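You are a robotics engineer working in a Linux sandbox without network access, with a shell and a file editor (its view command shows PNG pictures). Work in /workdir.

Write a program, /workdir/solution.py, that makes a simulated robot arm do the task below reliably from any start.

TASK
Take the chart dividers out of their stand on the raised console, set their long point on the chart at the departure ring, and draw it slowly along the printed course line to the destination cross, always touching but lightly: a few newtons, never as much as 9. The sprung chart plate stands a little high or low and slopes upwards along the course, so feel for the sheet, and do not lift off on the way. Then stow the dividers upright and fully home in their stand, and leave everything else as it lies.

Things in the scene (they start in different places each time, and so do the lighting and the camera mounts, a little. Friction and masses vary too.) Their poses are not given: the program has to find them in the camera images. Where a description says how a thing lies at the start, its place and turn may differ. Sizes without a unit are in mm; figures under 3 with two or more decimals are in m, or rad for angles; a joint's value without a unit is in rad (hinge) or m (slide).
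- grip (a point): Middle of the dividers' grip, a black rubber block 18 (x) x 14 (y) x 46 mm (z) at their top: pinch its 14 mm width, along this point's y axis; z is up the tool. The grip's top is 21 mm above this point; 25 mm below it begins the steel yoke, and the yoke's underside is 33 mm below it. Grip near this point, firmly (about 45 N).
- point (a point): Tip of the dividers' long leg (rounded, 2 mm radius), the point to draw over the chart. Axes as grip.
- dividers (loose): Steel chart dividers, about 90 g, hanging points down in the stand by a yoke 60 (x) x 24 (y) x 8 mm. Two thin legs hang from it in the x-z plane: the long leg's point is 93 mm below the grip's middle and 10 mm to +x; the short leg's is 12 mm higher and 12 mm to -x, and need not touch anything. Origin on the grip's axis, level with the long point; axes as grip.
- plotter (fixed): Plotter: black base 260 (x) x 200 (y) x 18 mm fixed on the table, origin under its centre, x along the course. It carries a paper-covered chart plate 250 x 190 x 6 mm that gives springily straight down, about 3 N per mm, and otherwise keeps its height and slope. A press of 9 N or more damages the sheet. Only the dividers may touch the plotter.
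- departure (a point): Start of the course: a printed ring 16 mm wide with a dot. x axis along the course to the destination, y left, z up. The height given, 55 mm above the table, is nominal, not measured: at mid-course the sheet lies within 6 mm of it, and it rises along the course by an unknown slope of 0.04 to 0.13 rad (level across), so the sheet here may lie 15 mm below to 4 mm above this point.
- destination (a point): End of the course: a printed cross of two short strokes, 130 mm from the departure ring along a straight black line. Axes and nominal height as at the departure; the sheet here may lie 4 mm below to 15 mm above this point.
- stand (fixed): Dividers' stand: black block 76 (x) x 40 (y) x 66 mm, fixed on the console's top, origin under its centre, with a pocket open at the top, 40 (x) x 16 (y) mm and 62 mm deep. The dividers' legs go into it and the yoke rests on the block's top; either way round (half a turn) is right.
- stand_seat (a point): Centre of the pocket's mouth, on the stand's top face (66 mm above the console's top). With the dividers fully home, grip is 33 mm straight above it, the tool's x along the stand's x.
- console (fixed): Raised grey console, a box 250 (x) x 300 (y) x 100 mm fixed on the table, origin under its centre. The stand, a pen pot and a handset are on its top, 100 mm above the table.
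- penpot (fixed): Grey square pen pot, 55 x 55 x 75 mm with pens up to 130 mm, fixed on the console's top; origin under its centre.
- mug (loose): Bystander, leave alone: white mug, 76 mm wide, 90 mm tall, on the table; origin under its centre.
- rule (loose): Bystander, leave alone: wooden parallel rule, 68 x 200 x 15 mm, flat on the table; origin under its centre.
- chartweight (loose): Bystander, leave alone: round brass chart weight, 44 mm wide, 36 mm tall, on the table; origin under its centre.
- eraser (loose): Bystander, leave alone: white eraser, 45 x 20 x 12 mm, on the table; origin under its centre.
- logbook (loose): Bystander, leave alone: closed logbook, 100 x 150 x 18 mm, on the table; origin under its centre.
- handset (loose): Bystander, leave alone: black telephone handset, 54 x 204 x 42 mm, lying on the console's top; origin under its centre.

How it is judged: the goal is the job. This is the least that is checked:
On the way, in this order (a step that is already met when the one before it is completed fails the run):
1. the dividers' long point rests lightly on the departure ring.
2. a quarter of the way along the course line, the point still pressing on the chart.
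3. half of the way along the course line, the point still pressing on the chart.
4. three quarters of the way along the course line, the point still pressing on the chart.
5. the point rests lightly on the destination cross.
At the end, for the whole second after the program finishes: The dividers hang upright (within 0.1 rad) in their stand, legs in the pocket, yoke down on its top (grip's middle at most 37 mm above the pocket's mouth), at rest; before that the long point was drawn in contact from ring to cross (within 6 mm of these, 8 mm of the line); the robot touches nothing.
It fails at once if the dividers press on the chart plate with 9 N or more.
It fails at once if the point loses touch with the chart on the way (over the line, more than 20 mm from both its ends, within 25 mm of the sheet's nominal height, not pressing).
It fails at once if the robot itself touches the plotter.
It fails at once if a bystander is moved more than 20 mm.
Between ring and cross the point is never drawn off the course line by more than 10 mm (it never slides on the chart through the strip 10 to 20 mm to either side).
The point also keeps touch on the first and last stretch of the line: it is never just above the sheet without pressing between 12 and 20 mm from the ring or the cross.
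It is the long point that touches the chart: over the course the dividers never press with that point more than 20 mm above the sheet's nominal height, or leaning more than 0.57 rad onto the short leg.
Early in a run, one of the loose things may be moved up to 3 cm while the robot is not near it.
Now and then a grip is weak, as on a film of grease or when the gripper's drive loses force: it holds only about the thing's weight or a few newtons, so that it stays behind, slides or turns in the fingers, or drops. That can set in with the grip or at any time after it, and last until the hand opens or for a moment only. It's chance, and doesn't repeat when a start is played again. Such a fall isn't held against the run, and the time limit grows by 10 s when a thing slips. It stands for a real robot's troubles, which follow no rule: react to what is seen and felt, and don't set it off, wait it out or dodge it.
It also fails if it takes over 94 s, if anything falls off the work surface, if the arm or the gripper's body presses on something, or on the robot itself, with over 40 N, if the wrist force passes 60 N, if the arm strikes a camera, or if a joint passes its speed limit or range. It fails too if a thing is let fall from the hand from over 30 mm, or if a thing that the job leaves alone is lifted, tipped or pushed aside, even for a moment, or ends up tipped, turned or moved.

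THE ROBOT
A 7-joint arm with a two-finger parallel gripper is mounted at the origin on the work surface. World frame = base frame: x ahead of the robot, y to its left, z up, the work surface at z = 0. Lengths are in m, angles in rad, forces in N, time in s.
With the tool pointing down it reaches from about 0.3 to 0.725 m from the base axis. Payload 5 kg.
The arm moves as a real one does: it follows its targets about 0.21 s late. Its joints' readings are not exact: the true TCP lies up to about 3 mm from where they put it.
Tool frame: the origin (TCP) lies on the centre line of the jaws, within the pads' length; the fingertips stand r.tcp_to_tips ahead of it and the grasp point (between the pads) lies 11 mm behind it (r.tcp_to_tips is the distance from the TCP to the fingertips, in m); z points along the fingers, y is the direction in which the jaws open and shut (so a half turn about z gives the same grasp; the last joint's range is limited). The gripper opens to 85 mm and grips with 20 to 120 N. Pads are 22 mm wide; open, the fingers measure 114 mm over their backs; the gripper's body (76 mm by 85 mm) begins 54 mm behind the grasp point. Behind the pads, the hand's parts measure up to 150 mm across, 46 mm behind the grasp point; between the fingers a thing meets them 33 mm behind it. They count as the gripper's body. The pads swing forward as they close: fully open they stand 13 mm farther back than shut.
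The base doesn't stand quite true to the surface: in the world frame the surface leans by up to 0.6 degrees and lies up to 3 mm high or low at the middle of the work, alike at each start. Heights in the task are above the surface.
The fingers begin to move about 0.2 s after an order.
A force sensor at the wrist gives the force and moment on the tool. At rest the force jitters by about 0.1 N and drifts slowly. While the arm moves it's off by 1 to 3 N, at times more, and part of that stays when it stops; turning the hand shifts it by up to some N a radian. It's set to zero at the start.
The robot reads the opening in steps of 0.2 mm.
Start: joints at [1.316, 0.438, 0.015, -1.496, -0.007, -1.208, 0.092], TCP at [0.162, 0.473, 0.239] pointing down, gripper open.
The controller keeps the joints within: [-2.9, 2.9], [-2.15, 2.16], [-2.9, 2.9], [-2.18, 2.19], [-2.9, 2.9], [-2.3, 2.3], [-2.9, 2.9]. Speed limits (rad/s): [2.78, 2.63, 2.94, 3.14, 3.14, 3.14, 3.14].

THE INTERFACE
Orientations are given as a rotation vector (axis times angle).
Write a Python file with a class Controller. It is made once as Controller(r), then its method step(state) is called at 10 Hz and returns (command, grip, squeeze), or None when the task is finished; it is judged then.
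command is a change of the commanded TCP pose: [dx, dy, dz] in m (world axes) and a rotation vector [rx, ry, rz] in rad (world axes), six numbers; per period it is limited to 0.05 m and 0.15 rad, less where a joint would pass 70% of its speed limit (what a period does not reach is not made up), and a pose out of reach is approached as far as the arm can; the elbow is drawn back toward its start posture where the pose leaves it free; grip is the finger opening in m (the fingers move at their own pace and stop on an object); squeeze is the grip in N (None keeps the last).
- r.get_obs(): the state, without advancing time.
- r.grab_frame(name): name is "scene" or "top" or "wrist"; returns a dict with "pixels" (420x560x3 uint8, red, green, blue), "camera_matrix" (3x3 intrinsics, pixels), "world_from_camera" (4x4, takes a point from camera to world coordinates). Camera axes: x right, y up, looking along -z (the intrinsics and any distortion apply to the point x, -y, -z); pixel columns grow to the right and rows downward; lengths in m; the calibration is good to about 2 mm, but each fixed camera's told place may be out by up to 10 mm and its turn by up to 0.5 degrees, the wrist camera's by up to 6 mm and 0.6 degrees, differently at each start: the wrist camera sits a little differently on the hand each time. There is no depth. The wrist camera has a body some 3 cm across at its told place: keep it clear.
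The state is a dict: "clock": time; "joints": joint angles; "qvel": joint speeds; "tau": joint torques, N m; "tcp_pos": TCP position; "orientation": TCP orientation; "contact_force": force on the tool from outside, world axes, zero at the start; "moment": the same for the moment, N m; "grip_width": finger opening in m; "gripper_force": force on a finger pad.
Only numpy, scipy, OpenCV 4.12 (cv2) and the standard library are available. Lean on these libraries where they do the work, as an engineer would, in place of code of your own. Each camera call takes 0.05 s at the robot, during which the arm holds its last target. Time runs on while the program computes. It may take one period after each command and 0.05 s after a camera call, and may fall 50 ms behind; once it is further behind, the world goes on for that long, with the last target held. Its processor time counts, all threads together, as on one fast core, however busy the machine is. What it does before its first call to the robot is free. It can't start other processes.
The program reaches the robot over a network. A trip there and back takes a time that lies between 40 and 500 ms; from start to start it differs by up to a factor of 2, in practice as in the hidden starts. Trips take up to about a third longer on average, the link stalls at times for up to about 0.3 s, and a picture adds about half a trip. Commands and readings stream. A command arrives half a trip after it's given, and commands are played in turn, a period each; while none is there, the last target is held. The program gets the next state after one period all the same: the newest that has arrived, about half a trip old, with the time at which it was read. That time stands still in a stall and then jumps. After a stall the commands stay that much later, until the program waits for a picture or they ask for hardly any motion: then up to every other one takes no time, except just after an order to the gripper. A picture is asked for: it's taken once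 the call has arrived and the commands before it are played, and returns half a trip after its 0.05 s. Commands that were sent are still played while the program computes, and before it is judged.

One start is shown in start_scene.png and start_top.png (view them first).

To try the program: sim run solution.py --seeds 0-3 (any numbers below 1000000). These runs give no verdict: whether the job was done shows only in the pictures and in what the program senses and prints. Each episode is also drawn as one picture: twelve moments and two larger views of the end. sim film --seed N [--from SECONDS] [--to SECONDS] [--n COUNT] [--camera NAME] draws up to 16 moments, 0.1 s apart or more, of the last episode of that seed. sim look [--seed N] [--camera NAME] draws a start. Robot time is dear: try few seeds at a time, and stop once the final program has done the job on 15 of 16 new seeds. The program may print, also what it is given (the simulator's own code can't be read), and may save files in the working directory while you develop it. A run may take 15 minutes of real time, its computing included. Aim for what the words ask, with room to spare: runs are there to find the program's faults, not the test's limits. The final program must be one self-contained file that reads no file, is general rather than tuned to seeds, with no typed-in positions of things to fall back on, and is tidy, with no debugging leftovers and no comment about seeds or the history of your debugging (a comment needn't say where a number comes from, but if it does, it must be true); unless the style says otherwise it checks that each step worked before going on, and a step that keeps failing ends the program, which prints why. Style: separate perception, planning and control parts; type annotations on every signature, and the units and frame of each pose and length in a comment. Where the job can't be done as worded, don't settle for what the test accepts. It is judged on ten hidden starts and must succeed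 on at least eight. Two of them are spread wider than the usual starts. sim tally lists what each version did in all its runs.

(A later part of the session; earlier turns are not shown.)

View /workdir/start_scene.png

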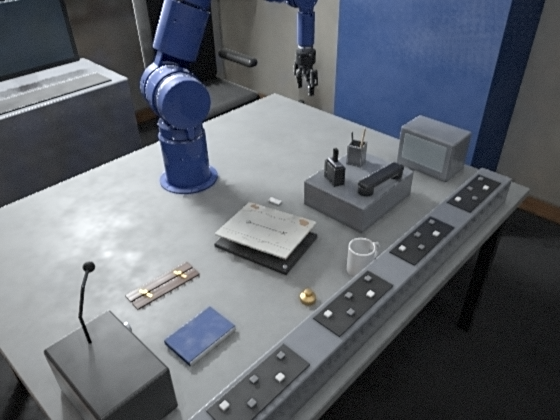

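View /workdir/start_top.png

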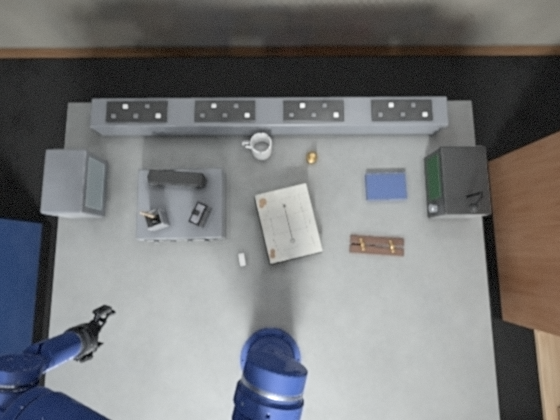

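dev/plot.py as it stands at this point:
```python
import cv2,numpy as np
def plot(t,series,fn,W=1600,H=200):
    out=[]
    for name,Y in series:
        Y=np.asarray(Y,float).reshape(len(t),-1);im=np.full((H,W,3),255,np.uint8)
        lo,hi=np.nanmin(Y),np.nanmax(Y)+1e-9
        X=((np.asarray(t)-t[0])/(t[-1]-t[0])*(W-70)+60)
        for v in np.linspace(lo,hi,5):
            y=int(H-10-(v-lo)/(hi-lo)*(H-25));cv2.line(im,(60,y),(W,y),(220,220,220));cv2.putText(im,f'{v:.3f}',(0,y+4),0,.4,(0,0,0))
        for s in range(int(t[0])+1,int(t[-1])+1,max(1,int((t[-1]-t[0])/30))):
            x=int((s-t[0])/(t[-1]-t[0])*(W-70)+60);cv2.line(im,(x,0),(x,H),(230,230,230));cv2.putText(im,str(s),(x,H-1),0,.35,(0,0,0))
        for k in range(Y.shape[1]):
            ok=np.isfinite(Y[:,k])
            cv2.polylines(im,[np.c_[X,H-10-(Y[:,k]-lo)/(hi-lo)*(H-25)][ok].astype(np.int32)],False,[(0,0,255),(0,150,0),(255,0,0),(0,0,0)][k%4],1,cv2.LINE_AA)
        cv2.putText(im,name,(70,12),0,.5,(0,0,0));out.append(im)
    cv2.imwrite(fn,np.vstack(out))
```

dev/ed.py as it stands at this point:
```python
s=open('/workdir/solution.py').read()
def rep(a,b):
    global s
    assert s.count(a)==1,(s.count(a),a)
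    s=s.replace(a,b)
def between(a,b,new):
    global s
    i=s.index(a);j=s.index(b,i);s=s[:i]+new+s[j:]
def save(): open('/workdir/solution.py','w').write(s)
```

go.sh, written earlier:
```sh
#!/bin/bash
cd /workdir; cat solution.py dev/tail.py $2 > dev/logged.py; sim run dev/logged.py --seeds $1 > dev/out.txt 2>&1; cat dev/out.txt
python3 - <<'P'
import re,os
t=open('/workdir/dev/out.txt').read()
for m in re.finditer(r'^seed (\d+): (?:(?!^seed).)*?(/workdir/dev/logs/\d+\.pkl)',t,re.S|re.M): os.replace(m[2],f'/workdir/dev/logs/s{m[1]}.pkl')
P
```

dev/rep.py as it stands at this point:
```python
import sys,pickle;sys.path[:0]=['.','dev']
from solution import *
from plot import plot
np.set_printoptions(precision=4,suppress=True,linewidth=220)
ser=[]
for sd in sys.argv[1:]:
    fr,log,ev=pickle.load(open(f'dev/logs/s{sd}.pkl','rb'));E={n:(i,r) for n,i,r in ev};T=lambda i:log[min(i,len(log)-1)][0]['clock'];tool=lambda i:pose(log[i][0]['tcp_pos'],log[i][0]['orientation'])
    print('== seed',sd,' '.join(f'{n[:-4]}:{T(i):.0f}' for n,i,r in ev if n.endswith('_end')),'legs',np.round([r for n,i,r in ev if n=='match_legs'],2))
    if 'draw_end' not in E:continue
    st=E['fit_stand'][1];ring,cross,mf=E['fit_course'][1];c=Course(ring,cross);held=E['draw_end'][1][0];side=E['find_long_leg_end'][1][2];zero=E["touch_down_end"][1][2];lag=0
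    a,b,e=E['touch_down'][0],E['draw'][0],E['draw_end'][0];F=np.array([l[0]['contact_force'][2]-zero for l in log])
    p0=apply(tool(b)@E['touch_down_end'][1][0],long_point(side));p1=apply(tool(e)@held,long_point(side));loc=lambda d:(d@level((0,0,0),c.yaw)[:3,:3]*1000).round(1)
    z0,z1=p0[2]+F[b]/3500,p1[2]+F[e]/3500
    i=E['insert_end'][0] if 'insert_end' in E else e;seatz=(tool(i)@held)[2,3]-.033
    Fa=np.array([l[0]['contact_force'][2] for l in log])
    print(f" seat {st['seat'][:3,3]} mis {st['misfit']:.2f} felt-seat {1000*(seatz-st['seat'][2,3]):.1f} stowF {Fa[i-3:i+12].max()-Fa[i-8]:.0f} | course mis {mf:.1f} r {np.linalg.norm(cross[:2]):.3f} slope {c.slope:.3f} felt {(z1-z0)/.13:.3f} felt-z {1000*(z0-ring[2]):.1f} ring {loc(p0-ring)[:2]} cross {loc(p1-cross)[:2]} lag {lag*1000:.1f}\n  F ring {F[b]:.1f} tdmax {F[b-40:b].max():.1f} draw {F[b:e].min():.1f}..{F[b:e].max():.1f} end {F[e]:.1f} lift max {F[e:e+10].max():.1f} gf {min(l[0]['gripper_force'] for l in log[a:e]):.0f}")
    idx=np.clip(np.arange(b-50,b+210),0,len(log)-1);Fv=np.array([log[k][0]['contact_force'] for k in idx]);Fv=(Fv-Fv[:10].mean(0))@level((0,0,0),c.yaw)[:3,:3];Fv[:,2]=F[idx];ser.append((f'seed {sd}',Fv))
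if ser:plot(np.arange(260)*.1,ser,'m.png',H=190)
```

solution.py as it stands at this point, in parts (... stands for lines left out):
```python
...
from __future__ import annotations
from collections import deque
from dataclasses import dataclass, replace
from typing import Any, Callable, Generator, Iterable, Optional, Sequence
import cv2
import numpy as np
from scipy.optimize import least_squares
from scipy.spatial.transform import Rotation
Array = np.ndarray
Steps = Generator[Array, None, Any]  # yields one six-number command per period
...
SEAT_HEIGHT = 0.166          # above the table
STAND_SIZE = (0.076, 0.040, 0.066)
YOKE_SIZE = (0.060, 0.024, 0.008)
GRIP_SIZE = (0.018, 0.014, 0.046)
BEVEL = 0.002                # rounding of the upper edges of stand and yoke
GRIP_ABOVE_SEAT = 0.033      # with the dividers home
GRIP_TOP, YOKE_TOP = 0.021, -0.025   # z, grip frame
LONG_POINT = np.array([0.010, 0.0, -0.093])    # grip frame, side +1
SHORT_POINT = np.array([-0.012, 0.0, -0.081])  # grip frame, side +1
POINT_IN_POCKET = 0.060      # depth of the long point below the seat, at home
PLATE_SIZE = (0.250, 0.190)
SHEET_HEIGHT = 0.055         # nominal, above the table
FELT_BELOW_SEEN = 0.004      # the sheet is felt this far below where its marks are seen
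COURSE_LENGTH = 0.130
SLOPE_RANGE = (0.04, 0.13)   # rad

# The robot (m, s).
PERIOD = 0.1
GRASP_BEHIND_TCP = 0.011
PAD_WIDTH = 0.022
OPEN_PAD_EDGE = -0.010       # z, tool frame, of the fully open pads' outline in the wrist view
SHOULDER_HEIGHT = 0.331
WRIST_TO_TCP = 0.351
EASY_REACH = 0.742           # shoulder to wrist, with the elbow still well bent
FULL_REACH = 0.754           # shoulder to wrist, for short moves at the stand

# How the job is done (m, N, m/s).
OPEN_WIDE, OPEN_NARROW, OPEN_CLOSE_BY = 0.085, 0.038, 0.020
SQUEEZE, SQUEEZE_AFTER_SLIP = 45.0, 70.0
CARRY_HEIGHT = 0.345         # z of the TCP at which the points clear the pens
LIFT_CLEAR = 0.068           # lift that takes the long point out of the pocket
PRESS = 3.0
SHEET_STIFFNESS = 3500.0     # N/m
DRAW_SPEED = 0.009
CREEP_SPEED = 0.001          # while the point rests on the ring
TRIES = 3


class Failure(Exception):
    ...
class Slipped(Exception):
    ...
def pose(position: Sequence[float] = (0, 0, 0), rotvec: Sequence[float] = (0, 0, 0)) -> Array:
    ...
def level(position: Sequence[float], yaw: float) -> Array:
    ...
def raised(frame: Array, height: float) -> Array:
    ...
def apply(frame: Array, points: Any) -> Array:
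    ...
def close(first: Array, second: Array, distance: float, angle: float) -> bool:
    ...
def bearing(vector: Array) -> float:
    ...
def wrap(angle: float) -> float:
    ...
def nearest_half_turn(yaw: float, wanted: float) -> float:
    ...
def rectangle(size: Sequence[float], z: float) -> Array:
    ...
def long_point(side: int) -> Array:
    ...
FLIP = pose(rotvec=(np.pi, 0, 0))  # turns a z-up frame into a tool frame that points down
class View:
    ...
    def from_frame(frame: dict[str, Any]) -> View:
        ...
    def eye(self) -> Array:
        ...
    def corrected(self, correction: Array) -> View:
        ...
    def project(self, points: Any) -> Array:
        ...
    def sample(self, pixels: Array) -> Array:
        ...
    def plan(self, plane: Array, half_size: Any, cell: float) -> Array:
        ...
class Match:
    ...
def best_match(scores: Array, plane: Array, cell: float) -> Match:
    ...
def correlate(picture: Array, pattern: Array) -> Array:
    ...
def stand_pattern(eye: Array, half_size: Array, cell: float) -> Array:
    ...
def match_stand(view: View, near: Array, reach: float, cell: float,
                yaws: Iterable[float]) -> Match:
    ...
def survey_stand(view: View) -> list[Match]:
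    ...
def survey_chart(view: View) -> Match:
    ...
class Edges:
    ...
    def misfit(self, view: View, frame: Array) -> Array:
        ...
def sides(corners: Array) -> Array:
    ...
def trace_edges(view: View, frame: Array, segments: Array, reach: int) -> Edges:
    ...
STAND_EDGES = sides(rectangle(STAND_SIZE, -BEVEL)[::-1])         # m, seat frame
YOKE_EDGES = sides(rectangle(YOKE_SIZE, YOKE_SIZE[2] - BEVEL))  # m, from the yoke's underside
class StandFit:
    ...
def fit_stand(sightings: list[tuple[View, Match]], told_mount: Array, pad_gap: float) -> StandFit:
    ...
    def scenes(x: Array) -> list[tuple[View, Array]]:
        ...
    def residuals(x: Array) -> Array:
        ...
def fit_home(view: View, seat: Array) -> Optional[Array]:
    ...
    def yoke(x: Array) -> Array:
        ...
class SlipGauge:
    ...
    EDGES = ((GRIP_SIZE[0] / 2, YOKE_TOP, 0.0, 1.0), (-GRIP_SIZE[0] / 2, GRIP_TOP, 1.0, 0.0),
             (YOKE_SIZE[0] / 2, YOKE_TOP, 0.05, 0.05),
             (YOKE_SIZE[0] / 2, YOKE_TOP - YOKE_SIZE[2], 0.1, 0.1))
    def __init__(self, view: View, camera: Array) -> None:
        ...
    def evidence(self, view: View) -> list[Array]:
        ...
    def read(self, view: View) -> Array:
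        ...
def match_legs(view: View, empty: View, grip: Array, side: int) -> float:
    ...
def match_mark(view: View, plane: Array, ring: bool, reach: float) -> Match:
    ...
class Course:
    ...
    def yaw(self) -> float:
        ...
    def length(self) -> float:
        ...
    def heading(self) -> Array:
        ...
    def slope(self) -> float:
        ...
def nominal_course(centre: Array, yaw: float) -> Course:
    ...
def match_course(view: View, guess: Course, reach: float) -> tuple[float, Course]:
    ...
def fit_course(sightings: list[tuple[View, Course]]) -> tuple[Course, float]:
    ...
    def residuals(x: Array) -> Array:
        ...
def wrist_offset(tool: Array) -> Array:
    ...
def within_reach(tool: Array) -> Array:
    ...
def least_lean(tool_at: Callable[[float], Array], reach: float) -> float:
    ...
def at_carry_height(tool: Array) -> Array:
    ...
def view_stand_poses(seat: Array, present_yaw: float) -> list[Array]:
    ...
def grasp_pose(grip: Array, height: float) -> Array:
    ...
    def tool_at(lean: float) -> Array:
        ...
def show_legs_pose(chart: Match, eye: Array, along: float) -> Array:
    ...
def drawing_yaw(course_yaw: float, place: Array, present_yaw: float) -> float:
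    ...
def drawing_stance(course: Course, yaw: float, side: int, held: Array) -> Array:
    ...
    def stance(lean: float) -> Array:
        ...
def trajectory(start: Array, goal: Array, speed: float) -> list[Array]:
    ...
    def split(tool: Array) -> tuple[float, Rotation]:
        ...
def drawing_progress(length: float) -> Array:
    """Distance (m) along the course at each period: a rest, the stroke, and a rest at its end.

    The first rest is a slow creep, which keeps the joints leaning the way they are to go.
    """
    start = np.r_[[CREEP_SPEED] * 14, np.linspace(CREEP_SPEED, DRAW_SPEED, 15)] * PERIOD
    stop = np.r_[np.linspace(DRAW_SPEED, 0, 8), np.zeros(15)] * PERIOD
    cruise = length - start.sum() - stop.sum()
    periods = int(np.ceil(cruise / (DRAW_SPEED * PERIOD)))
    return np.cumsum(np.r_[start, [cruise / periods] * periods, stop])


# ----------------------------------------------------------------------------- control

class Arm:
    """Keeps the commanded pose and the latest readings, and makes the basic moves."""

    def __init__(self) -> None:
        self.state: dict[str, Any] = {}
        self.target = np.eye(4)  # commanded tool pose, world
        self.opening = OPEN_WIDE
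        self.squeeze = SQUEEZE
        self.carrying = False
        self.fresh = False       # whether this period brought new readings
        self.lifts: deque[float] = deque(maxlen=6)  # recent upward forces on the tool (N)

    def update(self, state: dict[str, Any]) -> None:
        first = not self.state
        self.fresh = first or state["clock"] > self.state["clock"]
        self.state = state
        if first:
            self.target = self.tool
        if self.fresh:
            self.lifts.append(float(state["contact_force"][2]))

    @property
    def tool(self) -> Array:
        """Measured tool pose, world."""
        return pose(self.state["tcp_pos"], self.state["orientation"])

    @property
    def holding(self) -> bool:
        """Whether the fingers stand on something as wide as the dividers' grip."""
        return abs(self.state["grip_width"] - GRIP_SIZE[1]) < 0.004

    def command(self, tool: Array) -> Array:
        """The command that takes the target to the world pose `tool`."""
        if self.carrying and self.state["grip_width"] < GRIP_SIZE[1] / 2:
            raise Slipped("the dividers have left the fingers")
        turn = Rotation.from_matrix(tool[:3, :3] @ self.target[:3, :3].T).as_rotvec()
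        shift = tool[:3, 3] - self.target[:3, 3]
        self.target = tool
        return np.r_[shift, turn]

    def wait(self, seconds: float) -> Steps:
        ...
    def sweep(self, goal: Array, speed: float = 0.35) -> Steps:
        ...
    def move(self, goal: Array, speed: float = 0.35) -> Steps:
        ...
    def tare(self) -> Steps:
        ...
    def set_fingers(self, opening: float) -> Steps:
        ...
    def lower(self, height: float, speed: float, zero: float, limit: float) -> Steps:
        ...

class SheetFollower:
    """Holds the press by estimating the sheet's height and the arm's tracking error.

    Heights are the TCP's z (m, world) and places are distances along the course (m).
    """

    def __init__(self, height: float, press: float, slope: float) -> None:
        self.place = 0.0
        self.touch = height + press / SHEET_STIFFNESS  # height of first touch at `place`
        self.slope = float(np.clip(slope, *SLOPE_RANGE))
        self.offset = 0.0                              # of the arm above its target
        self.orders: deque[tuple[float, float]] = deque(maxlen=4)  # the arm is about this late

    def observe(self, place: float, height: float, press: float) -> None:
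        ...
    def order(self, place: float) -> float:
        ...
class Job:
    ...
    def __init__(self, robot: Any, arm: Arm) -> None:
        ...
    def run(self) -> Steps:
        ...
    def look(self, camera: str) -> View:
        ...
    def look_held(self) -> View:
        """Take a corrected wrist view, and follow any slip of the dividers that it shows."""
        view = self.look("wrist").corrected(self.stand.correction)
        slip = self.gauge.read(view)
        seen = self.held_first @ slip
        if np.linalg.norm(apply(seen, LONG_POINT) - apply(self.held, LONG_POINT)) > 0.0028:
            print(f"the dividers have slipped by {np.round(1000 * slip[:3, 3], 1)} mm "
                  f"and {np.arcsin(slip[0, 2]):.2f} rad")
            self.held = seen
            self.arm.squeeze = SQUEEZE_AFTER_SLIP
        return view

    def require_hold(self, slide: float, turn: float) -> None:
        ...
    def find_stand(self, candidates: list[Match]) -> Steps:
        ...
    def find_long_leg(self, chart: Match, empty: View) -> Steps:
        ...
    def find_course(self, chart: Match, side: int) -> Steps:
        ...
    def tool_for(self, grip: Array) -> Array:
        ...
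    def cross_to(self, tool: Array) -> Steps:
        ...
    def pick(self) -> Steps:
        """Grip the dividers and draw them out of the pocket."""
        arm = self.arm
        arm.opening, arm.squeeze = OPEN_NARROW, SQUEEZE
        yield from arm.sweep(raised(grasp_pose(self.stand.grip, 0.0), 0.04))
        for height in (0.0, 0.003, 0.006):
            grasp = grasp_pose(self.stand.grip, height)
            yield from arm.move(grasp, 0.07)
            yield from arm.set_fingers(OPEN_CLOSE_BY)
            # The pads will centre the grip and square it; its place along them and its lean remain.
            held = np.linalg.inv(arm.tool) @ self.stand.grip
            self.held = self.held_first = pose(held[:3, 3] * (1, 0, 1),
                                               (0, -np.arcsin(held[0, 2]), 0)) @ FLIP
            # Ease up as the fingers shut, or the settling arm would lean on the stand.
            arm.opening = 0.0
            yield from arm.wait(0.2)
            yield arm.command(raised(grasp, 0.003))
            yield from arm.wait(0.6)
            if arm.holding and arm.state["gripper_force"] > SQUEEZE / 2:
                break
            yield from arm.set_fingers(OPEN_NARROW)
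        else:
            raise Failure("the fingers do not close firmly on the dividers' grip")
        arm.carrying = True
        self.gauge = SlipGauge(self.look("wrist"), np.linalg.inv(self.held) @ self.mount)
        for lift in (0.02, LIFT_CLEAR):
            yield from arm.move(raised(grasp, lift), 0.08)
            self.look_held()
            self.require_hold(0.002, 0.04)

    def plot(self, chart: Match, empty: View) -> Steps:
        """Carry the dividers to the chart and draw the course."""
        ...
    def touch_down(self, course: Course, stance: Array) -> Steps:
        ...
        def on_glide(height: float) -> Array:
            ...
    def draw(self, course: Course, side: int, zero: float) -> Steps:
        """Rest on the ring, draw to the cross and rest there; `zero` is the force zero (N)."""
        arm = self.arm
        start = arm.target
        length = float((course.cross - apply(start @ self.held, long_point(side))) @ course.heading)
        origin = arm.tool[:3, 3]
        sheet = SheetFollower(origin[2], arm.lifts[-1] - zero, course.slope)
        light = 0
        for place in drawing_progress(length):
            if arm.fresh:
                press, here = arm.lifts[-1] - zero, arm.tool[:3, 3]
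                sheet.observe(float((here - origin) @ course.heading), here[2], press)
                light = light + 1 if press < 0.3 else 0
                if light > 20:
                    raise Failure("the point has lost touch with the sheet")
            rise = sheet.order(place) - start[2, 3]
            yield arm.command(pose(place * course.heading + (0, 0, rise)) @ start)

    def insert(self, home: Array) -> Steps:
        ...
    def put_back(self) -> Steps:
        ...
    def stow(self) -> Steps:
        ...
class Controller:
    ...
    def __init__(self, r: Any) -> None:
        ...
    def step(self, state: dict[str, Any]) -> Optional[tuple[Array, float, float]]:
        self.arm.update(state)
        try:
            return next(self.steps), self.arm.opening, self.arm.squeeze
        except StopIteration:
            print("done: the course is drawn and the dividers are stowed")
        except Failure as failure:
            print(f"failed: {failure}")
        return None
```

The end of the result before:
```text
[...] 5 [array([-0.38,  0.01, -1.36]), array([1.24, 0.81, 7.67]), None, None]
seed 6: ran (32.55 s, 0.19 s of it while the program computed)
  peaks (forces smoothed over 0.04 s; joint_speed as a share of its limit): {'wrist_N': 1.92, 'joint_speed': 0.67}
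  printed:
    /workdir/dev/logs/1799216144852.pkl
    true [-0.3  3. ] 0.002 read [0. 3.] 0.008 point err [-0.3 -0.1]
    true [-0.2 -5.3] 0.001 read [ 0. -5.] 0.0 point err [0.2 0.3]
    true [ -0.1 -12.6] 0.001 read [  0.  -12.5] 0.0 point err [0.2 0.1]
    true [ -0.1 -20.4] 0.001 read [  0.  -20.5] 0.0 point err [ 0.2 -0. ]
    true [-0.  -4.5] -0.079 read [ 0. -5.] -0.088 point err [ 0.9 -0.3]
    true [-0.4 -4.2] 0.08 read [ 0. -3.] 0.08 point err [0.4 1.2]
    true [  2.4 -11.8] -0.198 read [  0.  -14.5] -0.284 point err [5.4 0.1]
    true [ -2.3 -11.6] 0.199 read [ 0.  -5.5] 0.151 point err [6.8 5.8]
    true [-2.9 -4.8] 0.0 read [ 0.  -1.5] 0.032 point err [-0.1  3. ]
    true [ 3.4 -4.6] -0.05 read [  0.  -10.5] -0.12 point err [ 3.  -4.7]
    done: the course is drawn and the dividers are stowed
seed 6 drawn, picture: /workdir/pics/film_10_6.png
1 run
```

```bash
cd /workdir; dev/go.sh 6,21,23,43; python3 dev/rep.py 6 21 23 43
```

View /workdir/m.png

```text
seed 6: ran (67.78 s, 0.28 s of it while the program computed)
  peaks (forces smoothed over 0.04 s; joint_speed as a share of its limit): {'wrist_N': 14.03, 'joint_speed': 0.38}
  printed:
    /workdir/dev/logs/1799216187221.pkl
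    the dividers have slipped by [-1.  0.  7.] mm and 0.01 rad
    done: the course is drawn and the dividers are stowed
seed 21: ran (67.06 s, 0.33 s of it while the program computed)
  peaks (forces smoothed over 0.04 s; joint_speed as a share of its limit): {'wrist_N': 15.81, 'joint_speed': 0.44}
  printed:
    /workdir/dev/logs/1799216187124.pkl
    done: the course is drawn and the dividers are stowed
seed 23: ran (68.37 s, 0.34 s of it while the program computed)
  peaks (forces smoothed over 0.04 s; joint_speed as a share of its limit): {'wrist_N': 13.42, 'joint_speed': 0.44}
  printed:
    /workdir/dev/logs/1799216187287.pkl
    done: the course is drawn and the dividers are stowed
seed 43: ran (68.23 s, 0.35 s of it while the program computed)
  peaks (forces smoothed over 0.04 s; joint_speed as a share of its limit): {'wrist_N': 12.17, 'joint_speed': 0.49}
  printed:
    /workdir/dev/logs/1799216187379.pkl
    done: the course is drawn and the dividers are stowed
seed 6 drawn, picture: /workdir/pics/film_14_6.png
seed 21 drawn, picture: /workdir/pics/film_14_21.png
seed 23 drawn, picture: /workdir/pics/film_14_23.png
seed 43 drawn, picture: /workdir/pics/film_14_43.png
4 run
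== seed 6 find_stand:9 pick:15 find_long_leg:21 find_course:25 touch_down:31 draw:49 insert:63 stow:66 legs [0.97 0.86]
 seat [0.5382 0.4345 0.1635] mis 0.25 felt-seat -6.6 stowF 9 | course mis 0.8 r 0.568 slope 0.079 felt 0.022 felt-z -2.7 ring [-0.9  0.3] cross [0.1 0.4] lag 0.0
  F ring 1.9 tdmax 1.3 draw 0.2..3.9 end 3.4 lift max 3.5 gf 23
== seed 21 find_stand:9 pick:15 find_long_leg:20 find_course:25 touch_down:31 draw:50 insert:63 stow:66 legs [0.96 0.85]
 seat [0.58   0.3935 0.1641] mis 0.28 felt-seat -0.1 stowF 11 | course mis 0.5 r 0.670 slope 0.054 felt 0.043 felt-z -2.4 ring [-1.4  0.7] cross [0.1 0.4] lag 0.0
  F ring 1.6 tdmax 1.3 draw 1.2..3.4 end 3.0 lift max 3.0 gf 44
== seed 23 find_stand:10 pick:16 find_long_leg:21 find_course:25 touch_down:32 draw:51 insert:64 stow:67 legs [0.97 0.83]
 seat [0.5094 0.2281 0.165 ] mis 0.31 felt-seat -0.4 stowF 14 | course mis 0.5 r 0.717 slope 0.063 felt 0.056 felt-z -3.5 ring [-0.5  0.5] cross [0.2 0.5] lag 0.0
  F ring 1.6 tdmax 1.4 draw 1.3..3.6 end 2.9 lift max 3.0 gf 44
== seed 43 find_stand:9 pick:15 find_long_leg:21 find_course:26 touch_down:33 draw:51 insert:64 stow:67 legs [0.93 0.84]
 seat [0.4774 0.4348 0.1642] mis 0.38 felt-seat 2.0 stowF 13 | course mis 0.4 r 0.699 slope 0.108 felt 0.116 felt-z -2.7 ring [-1.2  0.4] cross [0.2 0.4] lag 0.0
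  F ring 1.6 tdmax 1.4 draw 1.4..3.6 end 3.1 lift max 3.2 gf 44
```

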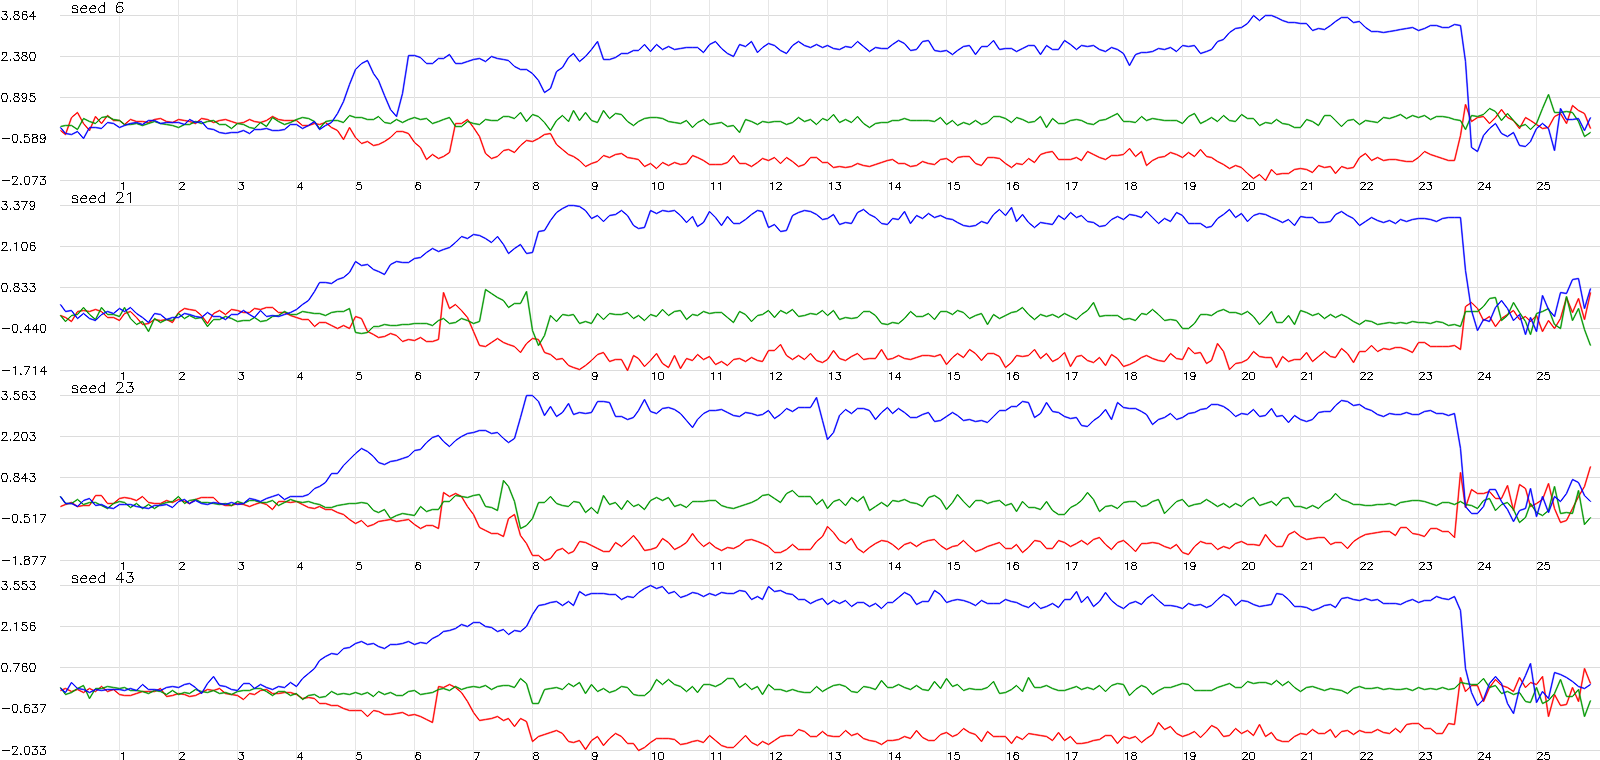

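```bash
cd /workdir; python3 - <<'E'
import sys,pickle;sys.path[:0]=['.','dev']
from solution import *
from plot import plot
fr,log,ev=pickle.load(open(f'dev/logs/s6.pkl','rb'));g=lambda k:np.array([s[k] for s,p in log])
plot(g('clock'),[('gf',g('gripper_force')),('w',g('grip_width').clip(0,.016)*1000),('F',g('contact_force')),('z',g('tcp_pos')[:,2].clip(0,.15)*1000)],'m2.png',H=170)
W=[f['pixels'][100:,140:420,::-1] for n,f,i,h in fr[5:] if n=='wrist'];W+=[W[0]*0]*(10-len(W));cv2.imwrite('m3.png',np.vstack([np.hstack(W[:5]),np.hstack(W[5:10])]))
E
```

View /workdir/m2.png

View /workdir/m3.png

View /workdir/pics/film_14_6.png

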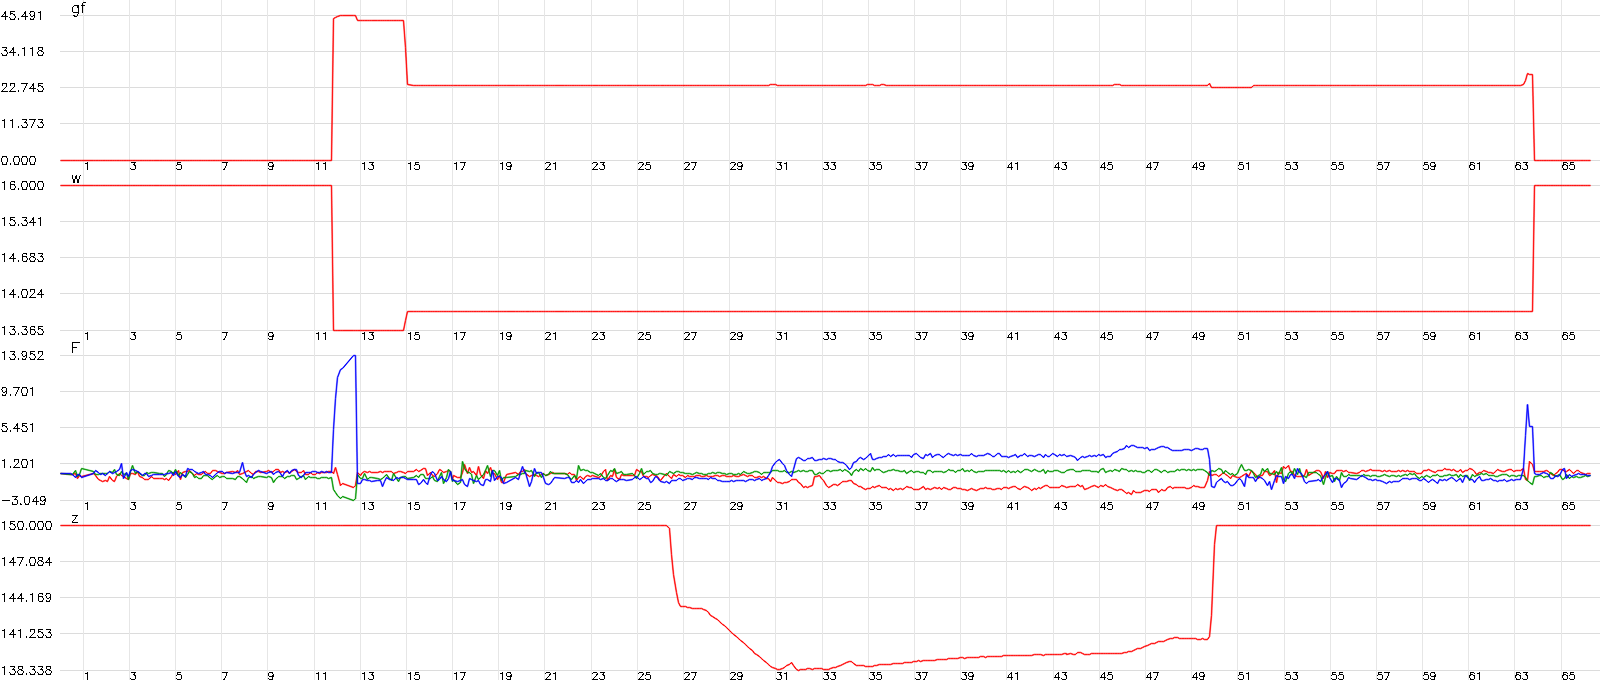

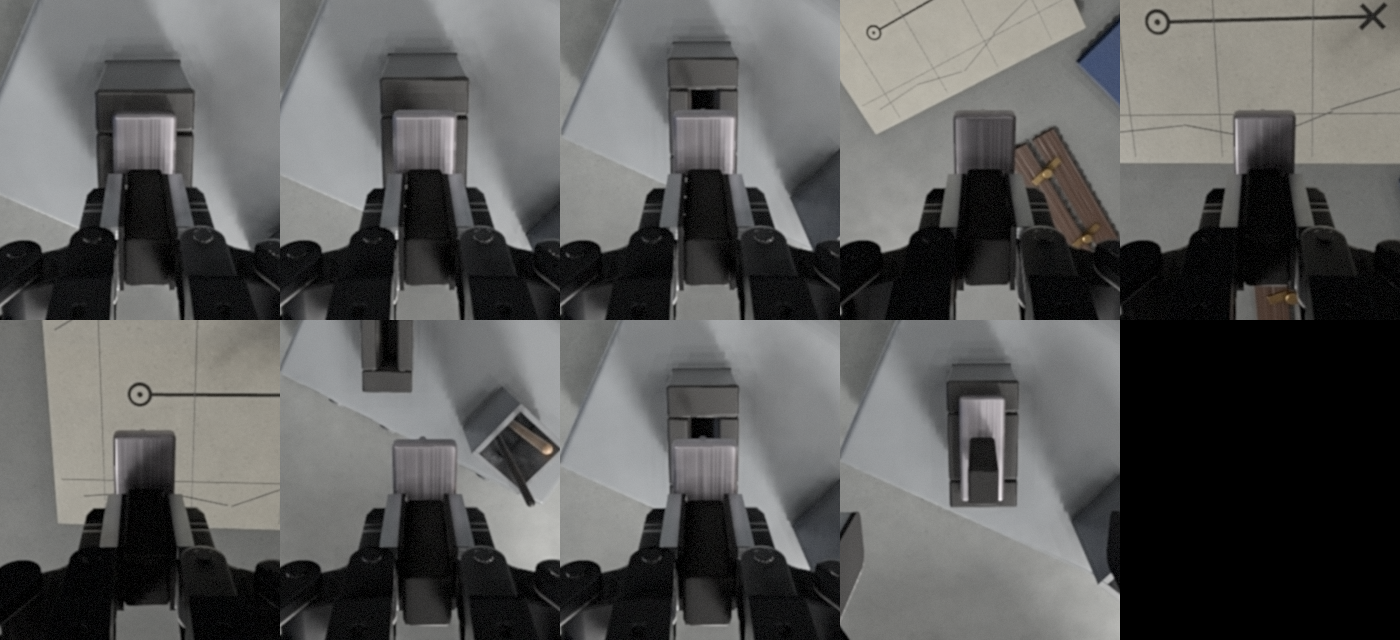

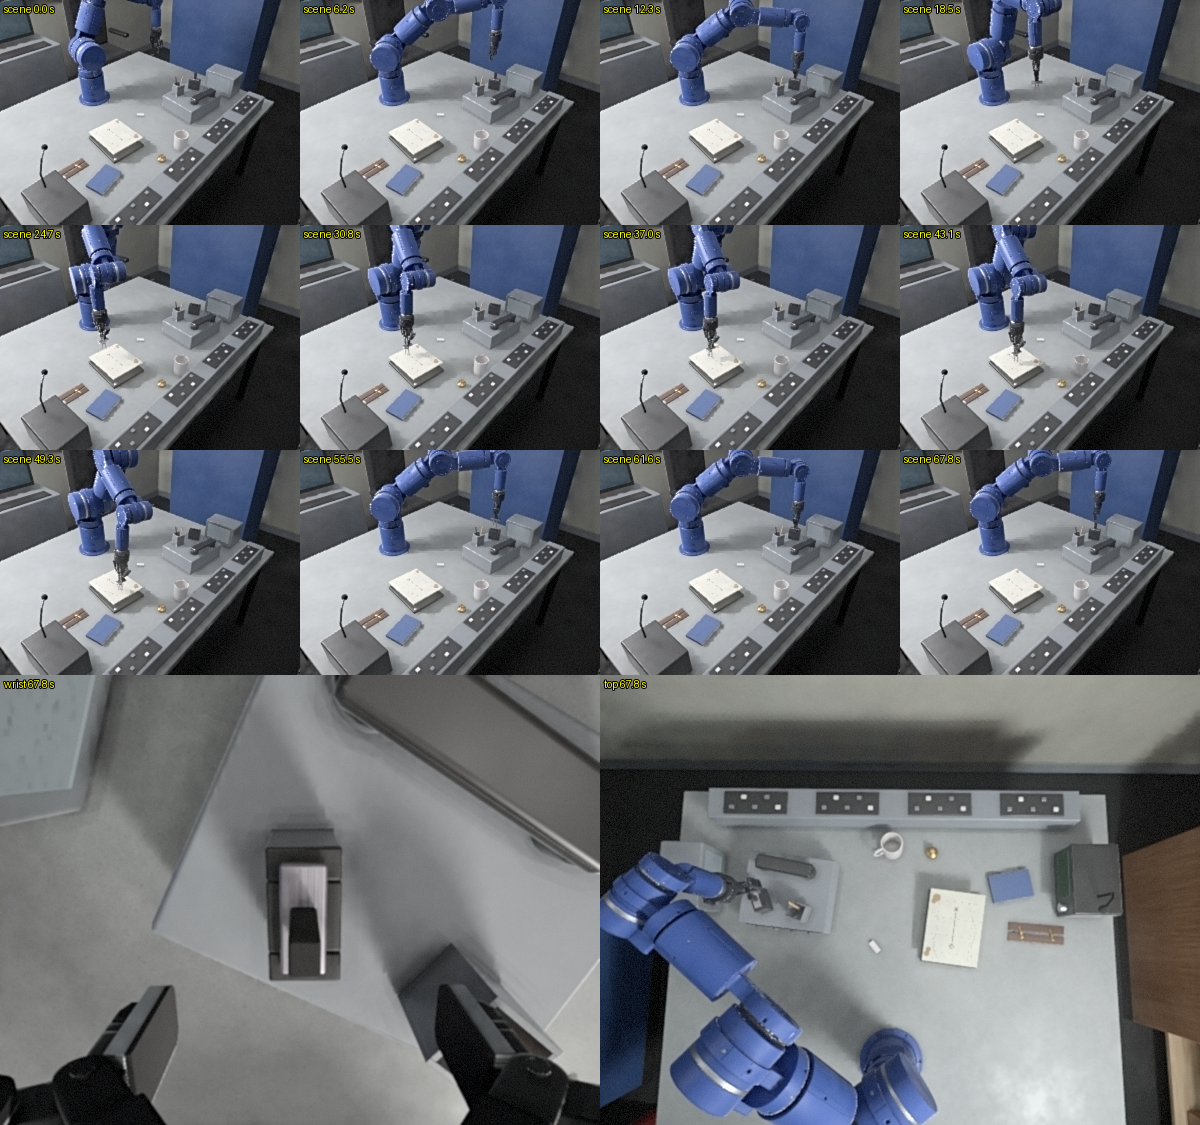

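```bash
cd /workdir; python3 - <<'E'
import sys;sys.path.insert(0,'dev')
from ed import *
rep("FELT_BELOW_SEEN = 0.004  ","FELT_BELOW_SEEN = 0.003  ")
rep("SQUEEZE, SQUEEZE_AFTER_SLIP = 45.0, 70.0","SQUEEZE = 45.0")
rep("PRESS = 3.0","PRESS = 3.2")
rep("            self.arm.squeeze = SQUEEZE_AFTER_SLIP\n","")
rep("        self.squeeze = SQUEEZE\n","")
rep("arm.opening, arm.squeeze = OPEN_NARROW, SQUEEZE","arm.opening = OPEN_NARROW")
rep("self.arm.opening, self.arm.squeeze","self.arm.opening, SQUEEZE")
between("    @property\n    def holding","    def command",'''    @property
    def firm(self) -> bool:
        """Whether the fingers press fully on something as wide as the dividers' grip."""
        return (abs(self.state["grip_width"] - GRIP_SIZE[1]) < 0.004
                and self.state["gripper_force"] > 0.75 * SQUEEZE)

''')
rep('''if arm.holding and arm.state["gripper_force"] > SQUEEZE / 2:''',"if arm.firm:")
rep("(0.0, 0.003, 0.006)","(0.0, 0.002, 0.004)")
rep("""            self.require_hold(0.002, 0.04)
""","""            self.require_hold(0.002, 0.04)
            if not arm.firm:
                raise Slipped("the grip has lost its force")
""")
rep("""    def __init__(self, height: float, press: float, slope: float) -> None:
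""","""    def __init__(self, height: float, ordered: float, press: float, slope: float) -> None:
        \"\"\"Take over at place 0, at a measured and an `ordered` height and a press (N).\"\"\"
""")
rep("""        self.offset = 0.0                              # of the arm above its target
""","""        # How far the arm stays above its target.
        self.offset = float(np.clip(self.touch - PRESS / SHEET_STIFFNESS - ordered, 0, 0.0004))
""")
rep("SheetFollower(origin[2], arm","SheetFollower(origin[2], start[2, 3], arm")
save()
E
sed -i "s/for l in log\[a:e\]):.0f}/for l in log[E['pick_end'][0]:i]):.0f}/" dev/rep.py
dev/go.sh 100-103; python3 dev/rep.py 100 101 102 103
```

View /workdir/m.png

```text
seed 100: ran (69.48 s, 0.27 s of it while the program computed)
  peaks (forces smoothed over 0.04 s; joint_speed as a share of its limit): {'wrist_N': 14.16, 'joint_speed': 0.4}
  printed:
    /workdir/dev/logs/1799216361058.pkl
    done: the course is drawn and the dividers are stowed
seed 101: ran (69.2 s, 0.31 s of it while the program computed)
  peaks (forces smoothed over 0.04 s; joint_speed as a share of its limit): {'wrist_N': 28.03, 'joint_speed': 0.56}
  printed:
    /workdir/dev/logs/1799216359682.pkl
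    done: the course is drawn and the dividers are stowed
seed 102: ran (67.53 s, 0.26 s of it while the program computed)
  peaks (forces smoothed over 0.04 s; joint_speed as a share of its limit): {'wrist_N': 11.53, 'joint_speed': 0.41}
  printed:
    /workdir/dev/logs/1799216359445.pkl
    done: the course is drawn and the dividers are stowed
seed 103: ran (27.07 s, 0.34 s of it while the program computed)
  peaks (forces smoothed over 0.04 s; joint_speed as a share of its limit): {'wrist_N': 1.0, 'joint_speed': 0.37}
  printed:
    /workdir/dev/logs/1799216359128.pkl
    failed: the dividers are not to be seen in their stand
seed 100 drawn, picture: /workdir/pics/film_18_100.png
seed 101 drawn, picture: /workdir/pics/film_18_101.png
seed 102 drawn, picture: /workdir/pics/film_18_102.png
seed 103 drawn, picture: /workdir/pics/film_18_103.png
4 run
== seed 100 find_stand:9 pick:18 find_long_leg:23 find_course:27 touch_down:34 draw:52 insert:66 stow:68 legs [0.95 0.85]
 seat [0.5046 0.4041 0.1641] mis 0.30 felt-seat -0.1 stowF 13 | course mis 0.7 r 0.554 slope 0.082 felt 0.077 felt-z -2.5 ring [-0.5  0.6] cross [0.2 0.5] lag 0.0
  F ring 1.6 tdmax 1.0 draw 1.6..4.6 end 3.5 lift max 3.6 gf 44
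== seed 101 find_stand:9 pick:14 find_long_leg:20 find_course:25 touch_down:32 draw:50 insert:65 stow:68 legs [0.97 0.83]
 seat [0.3912 0.4351 0.1639] mis 0.21 felt-seat -0.2 stowF 12 | course mis 0.4 r 0.662 slope 0.060 felt 0.047 felt-z -2.7 ring [-0.3  0.4] cross [0.3 0.4] lag 0.0
  F ring 1.7 tdmax 1.6 draw 1.7..4.1 end 3.2 lift max 3.2 gf 44
== seed 102 find_stand:8 pick:14 find_long_leg:20 find_course:24 touch_down:32 draw:50 insert:64 stow:66 legs [0.97 0.85]
 seat [0.4527 0.3875 0.1632] mis 0.27 felt-seat -0.4 stowF 6 | course mis 0.5 r 0.695 slope 0.092 felt 0.087 felt-z -4.0 ring [1.3 0.5] cross [0.2 0.4] lag 0.0
  F ring 1.7 tdmax 1.6 draw 1.7..3.6 end 3.2 lift max 3.2 gf 44
== seed 103  legs []
```

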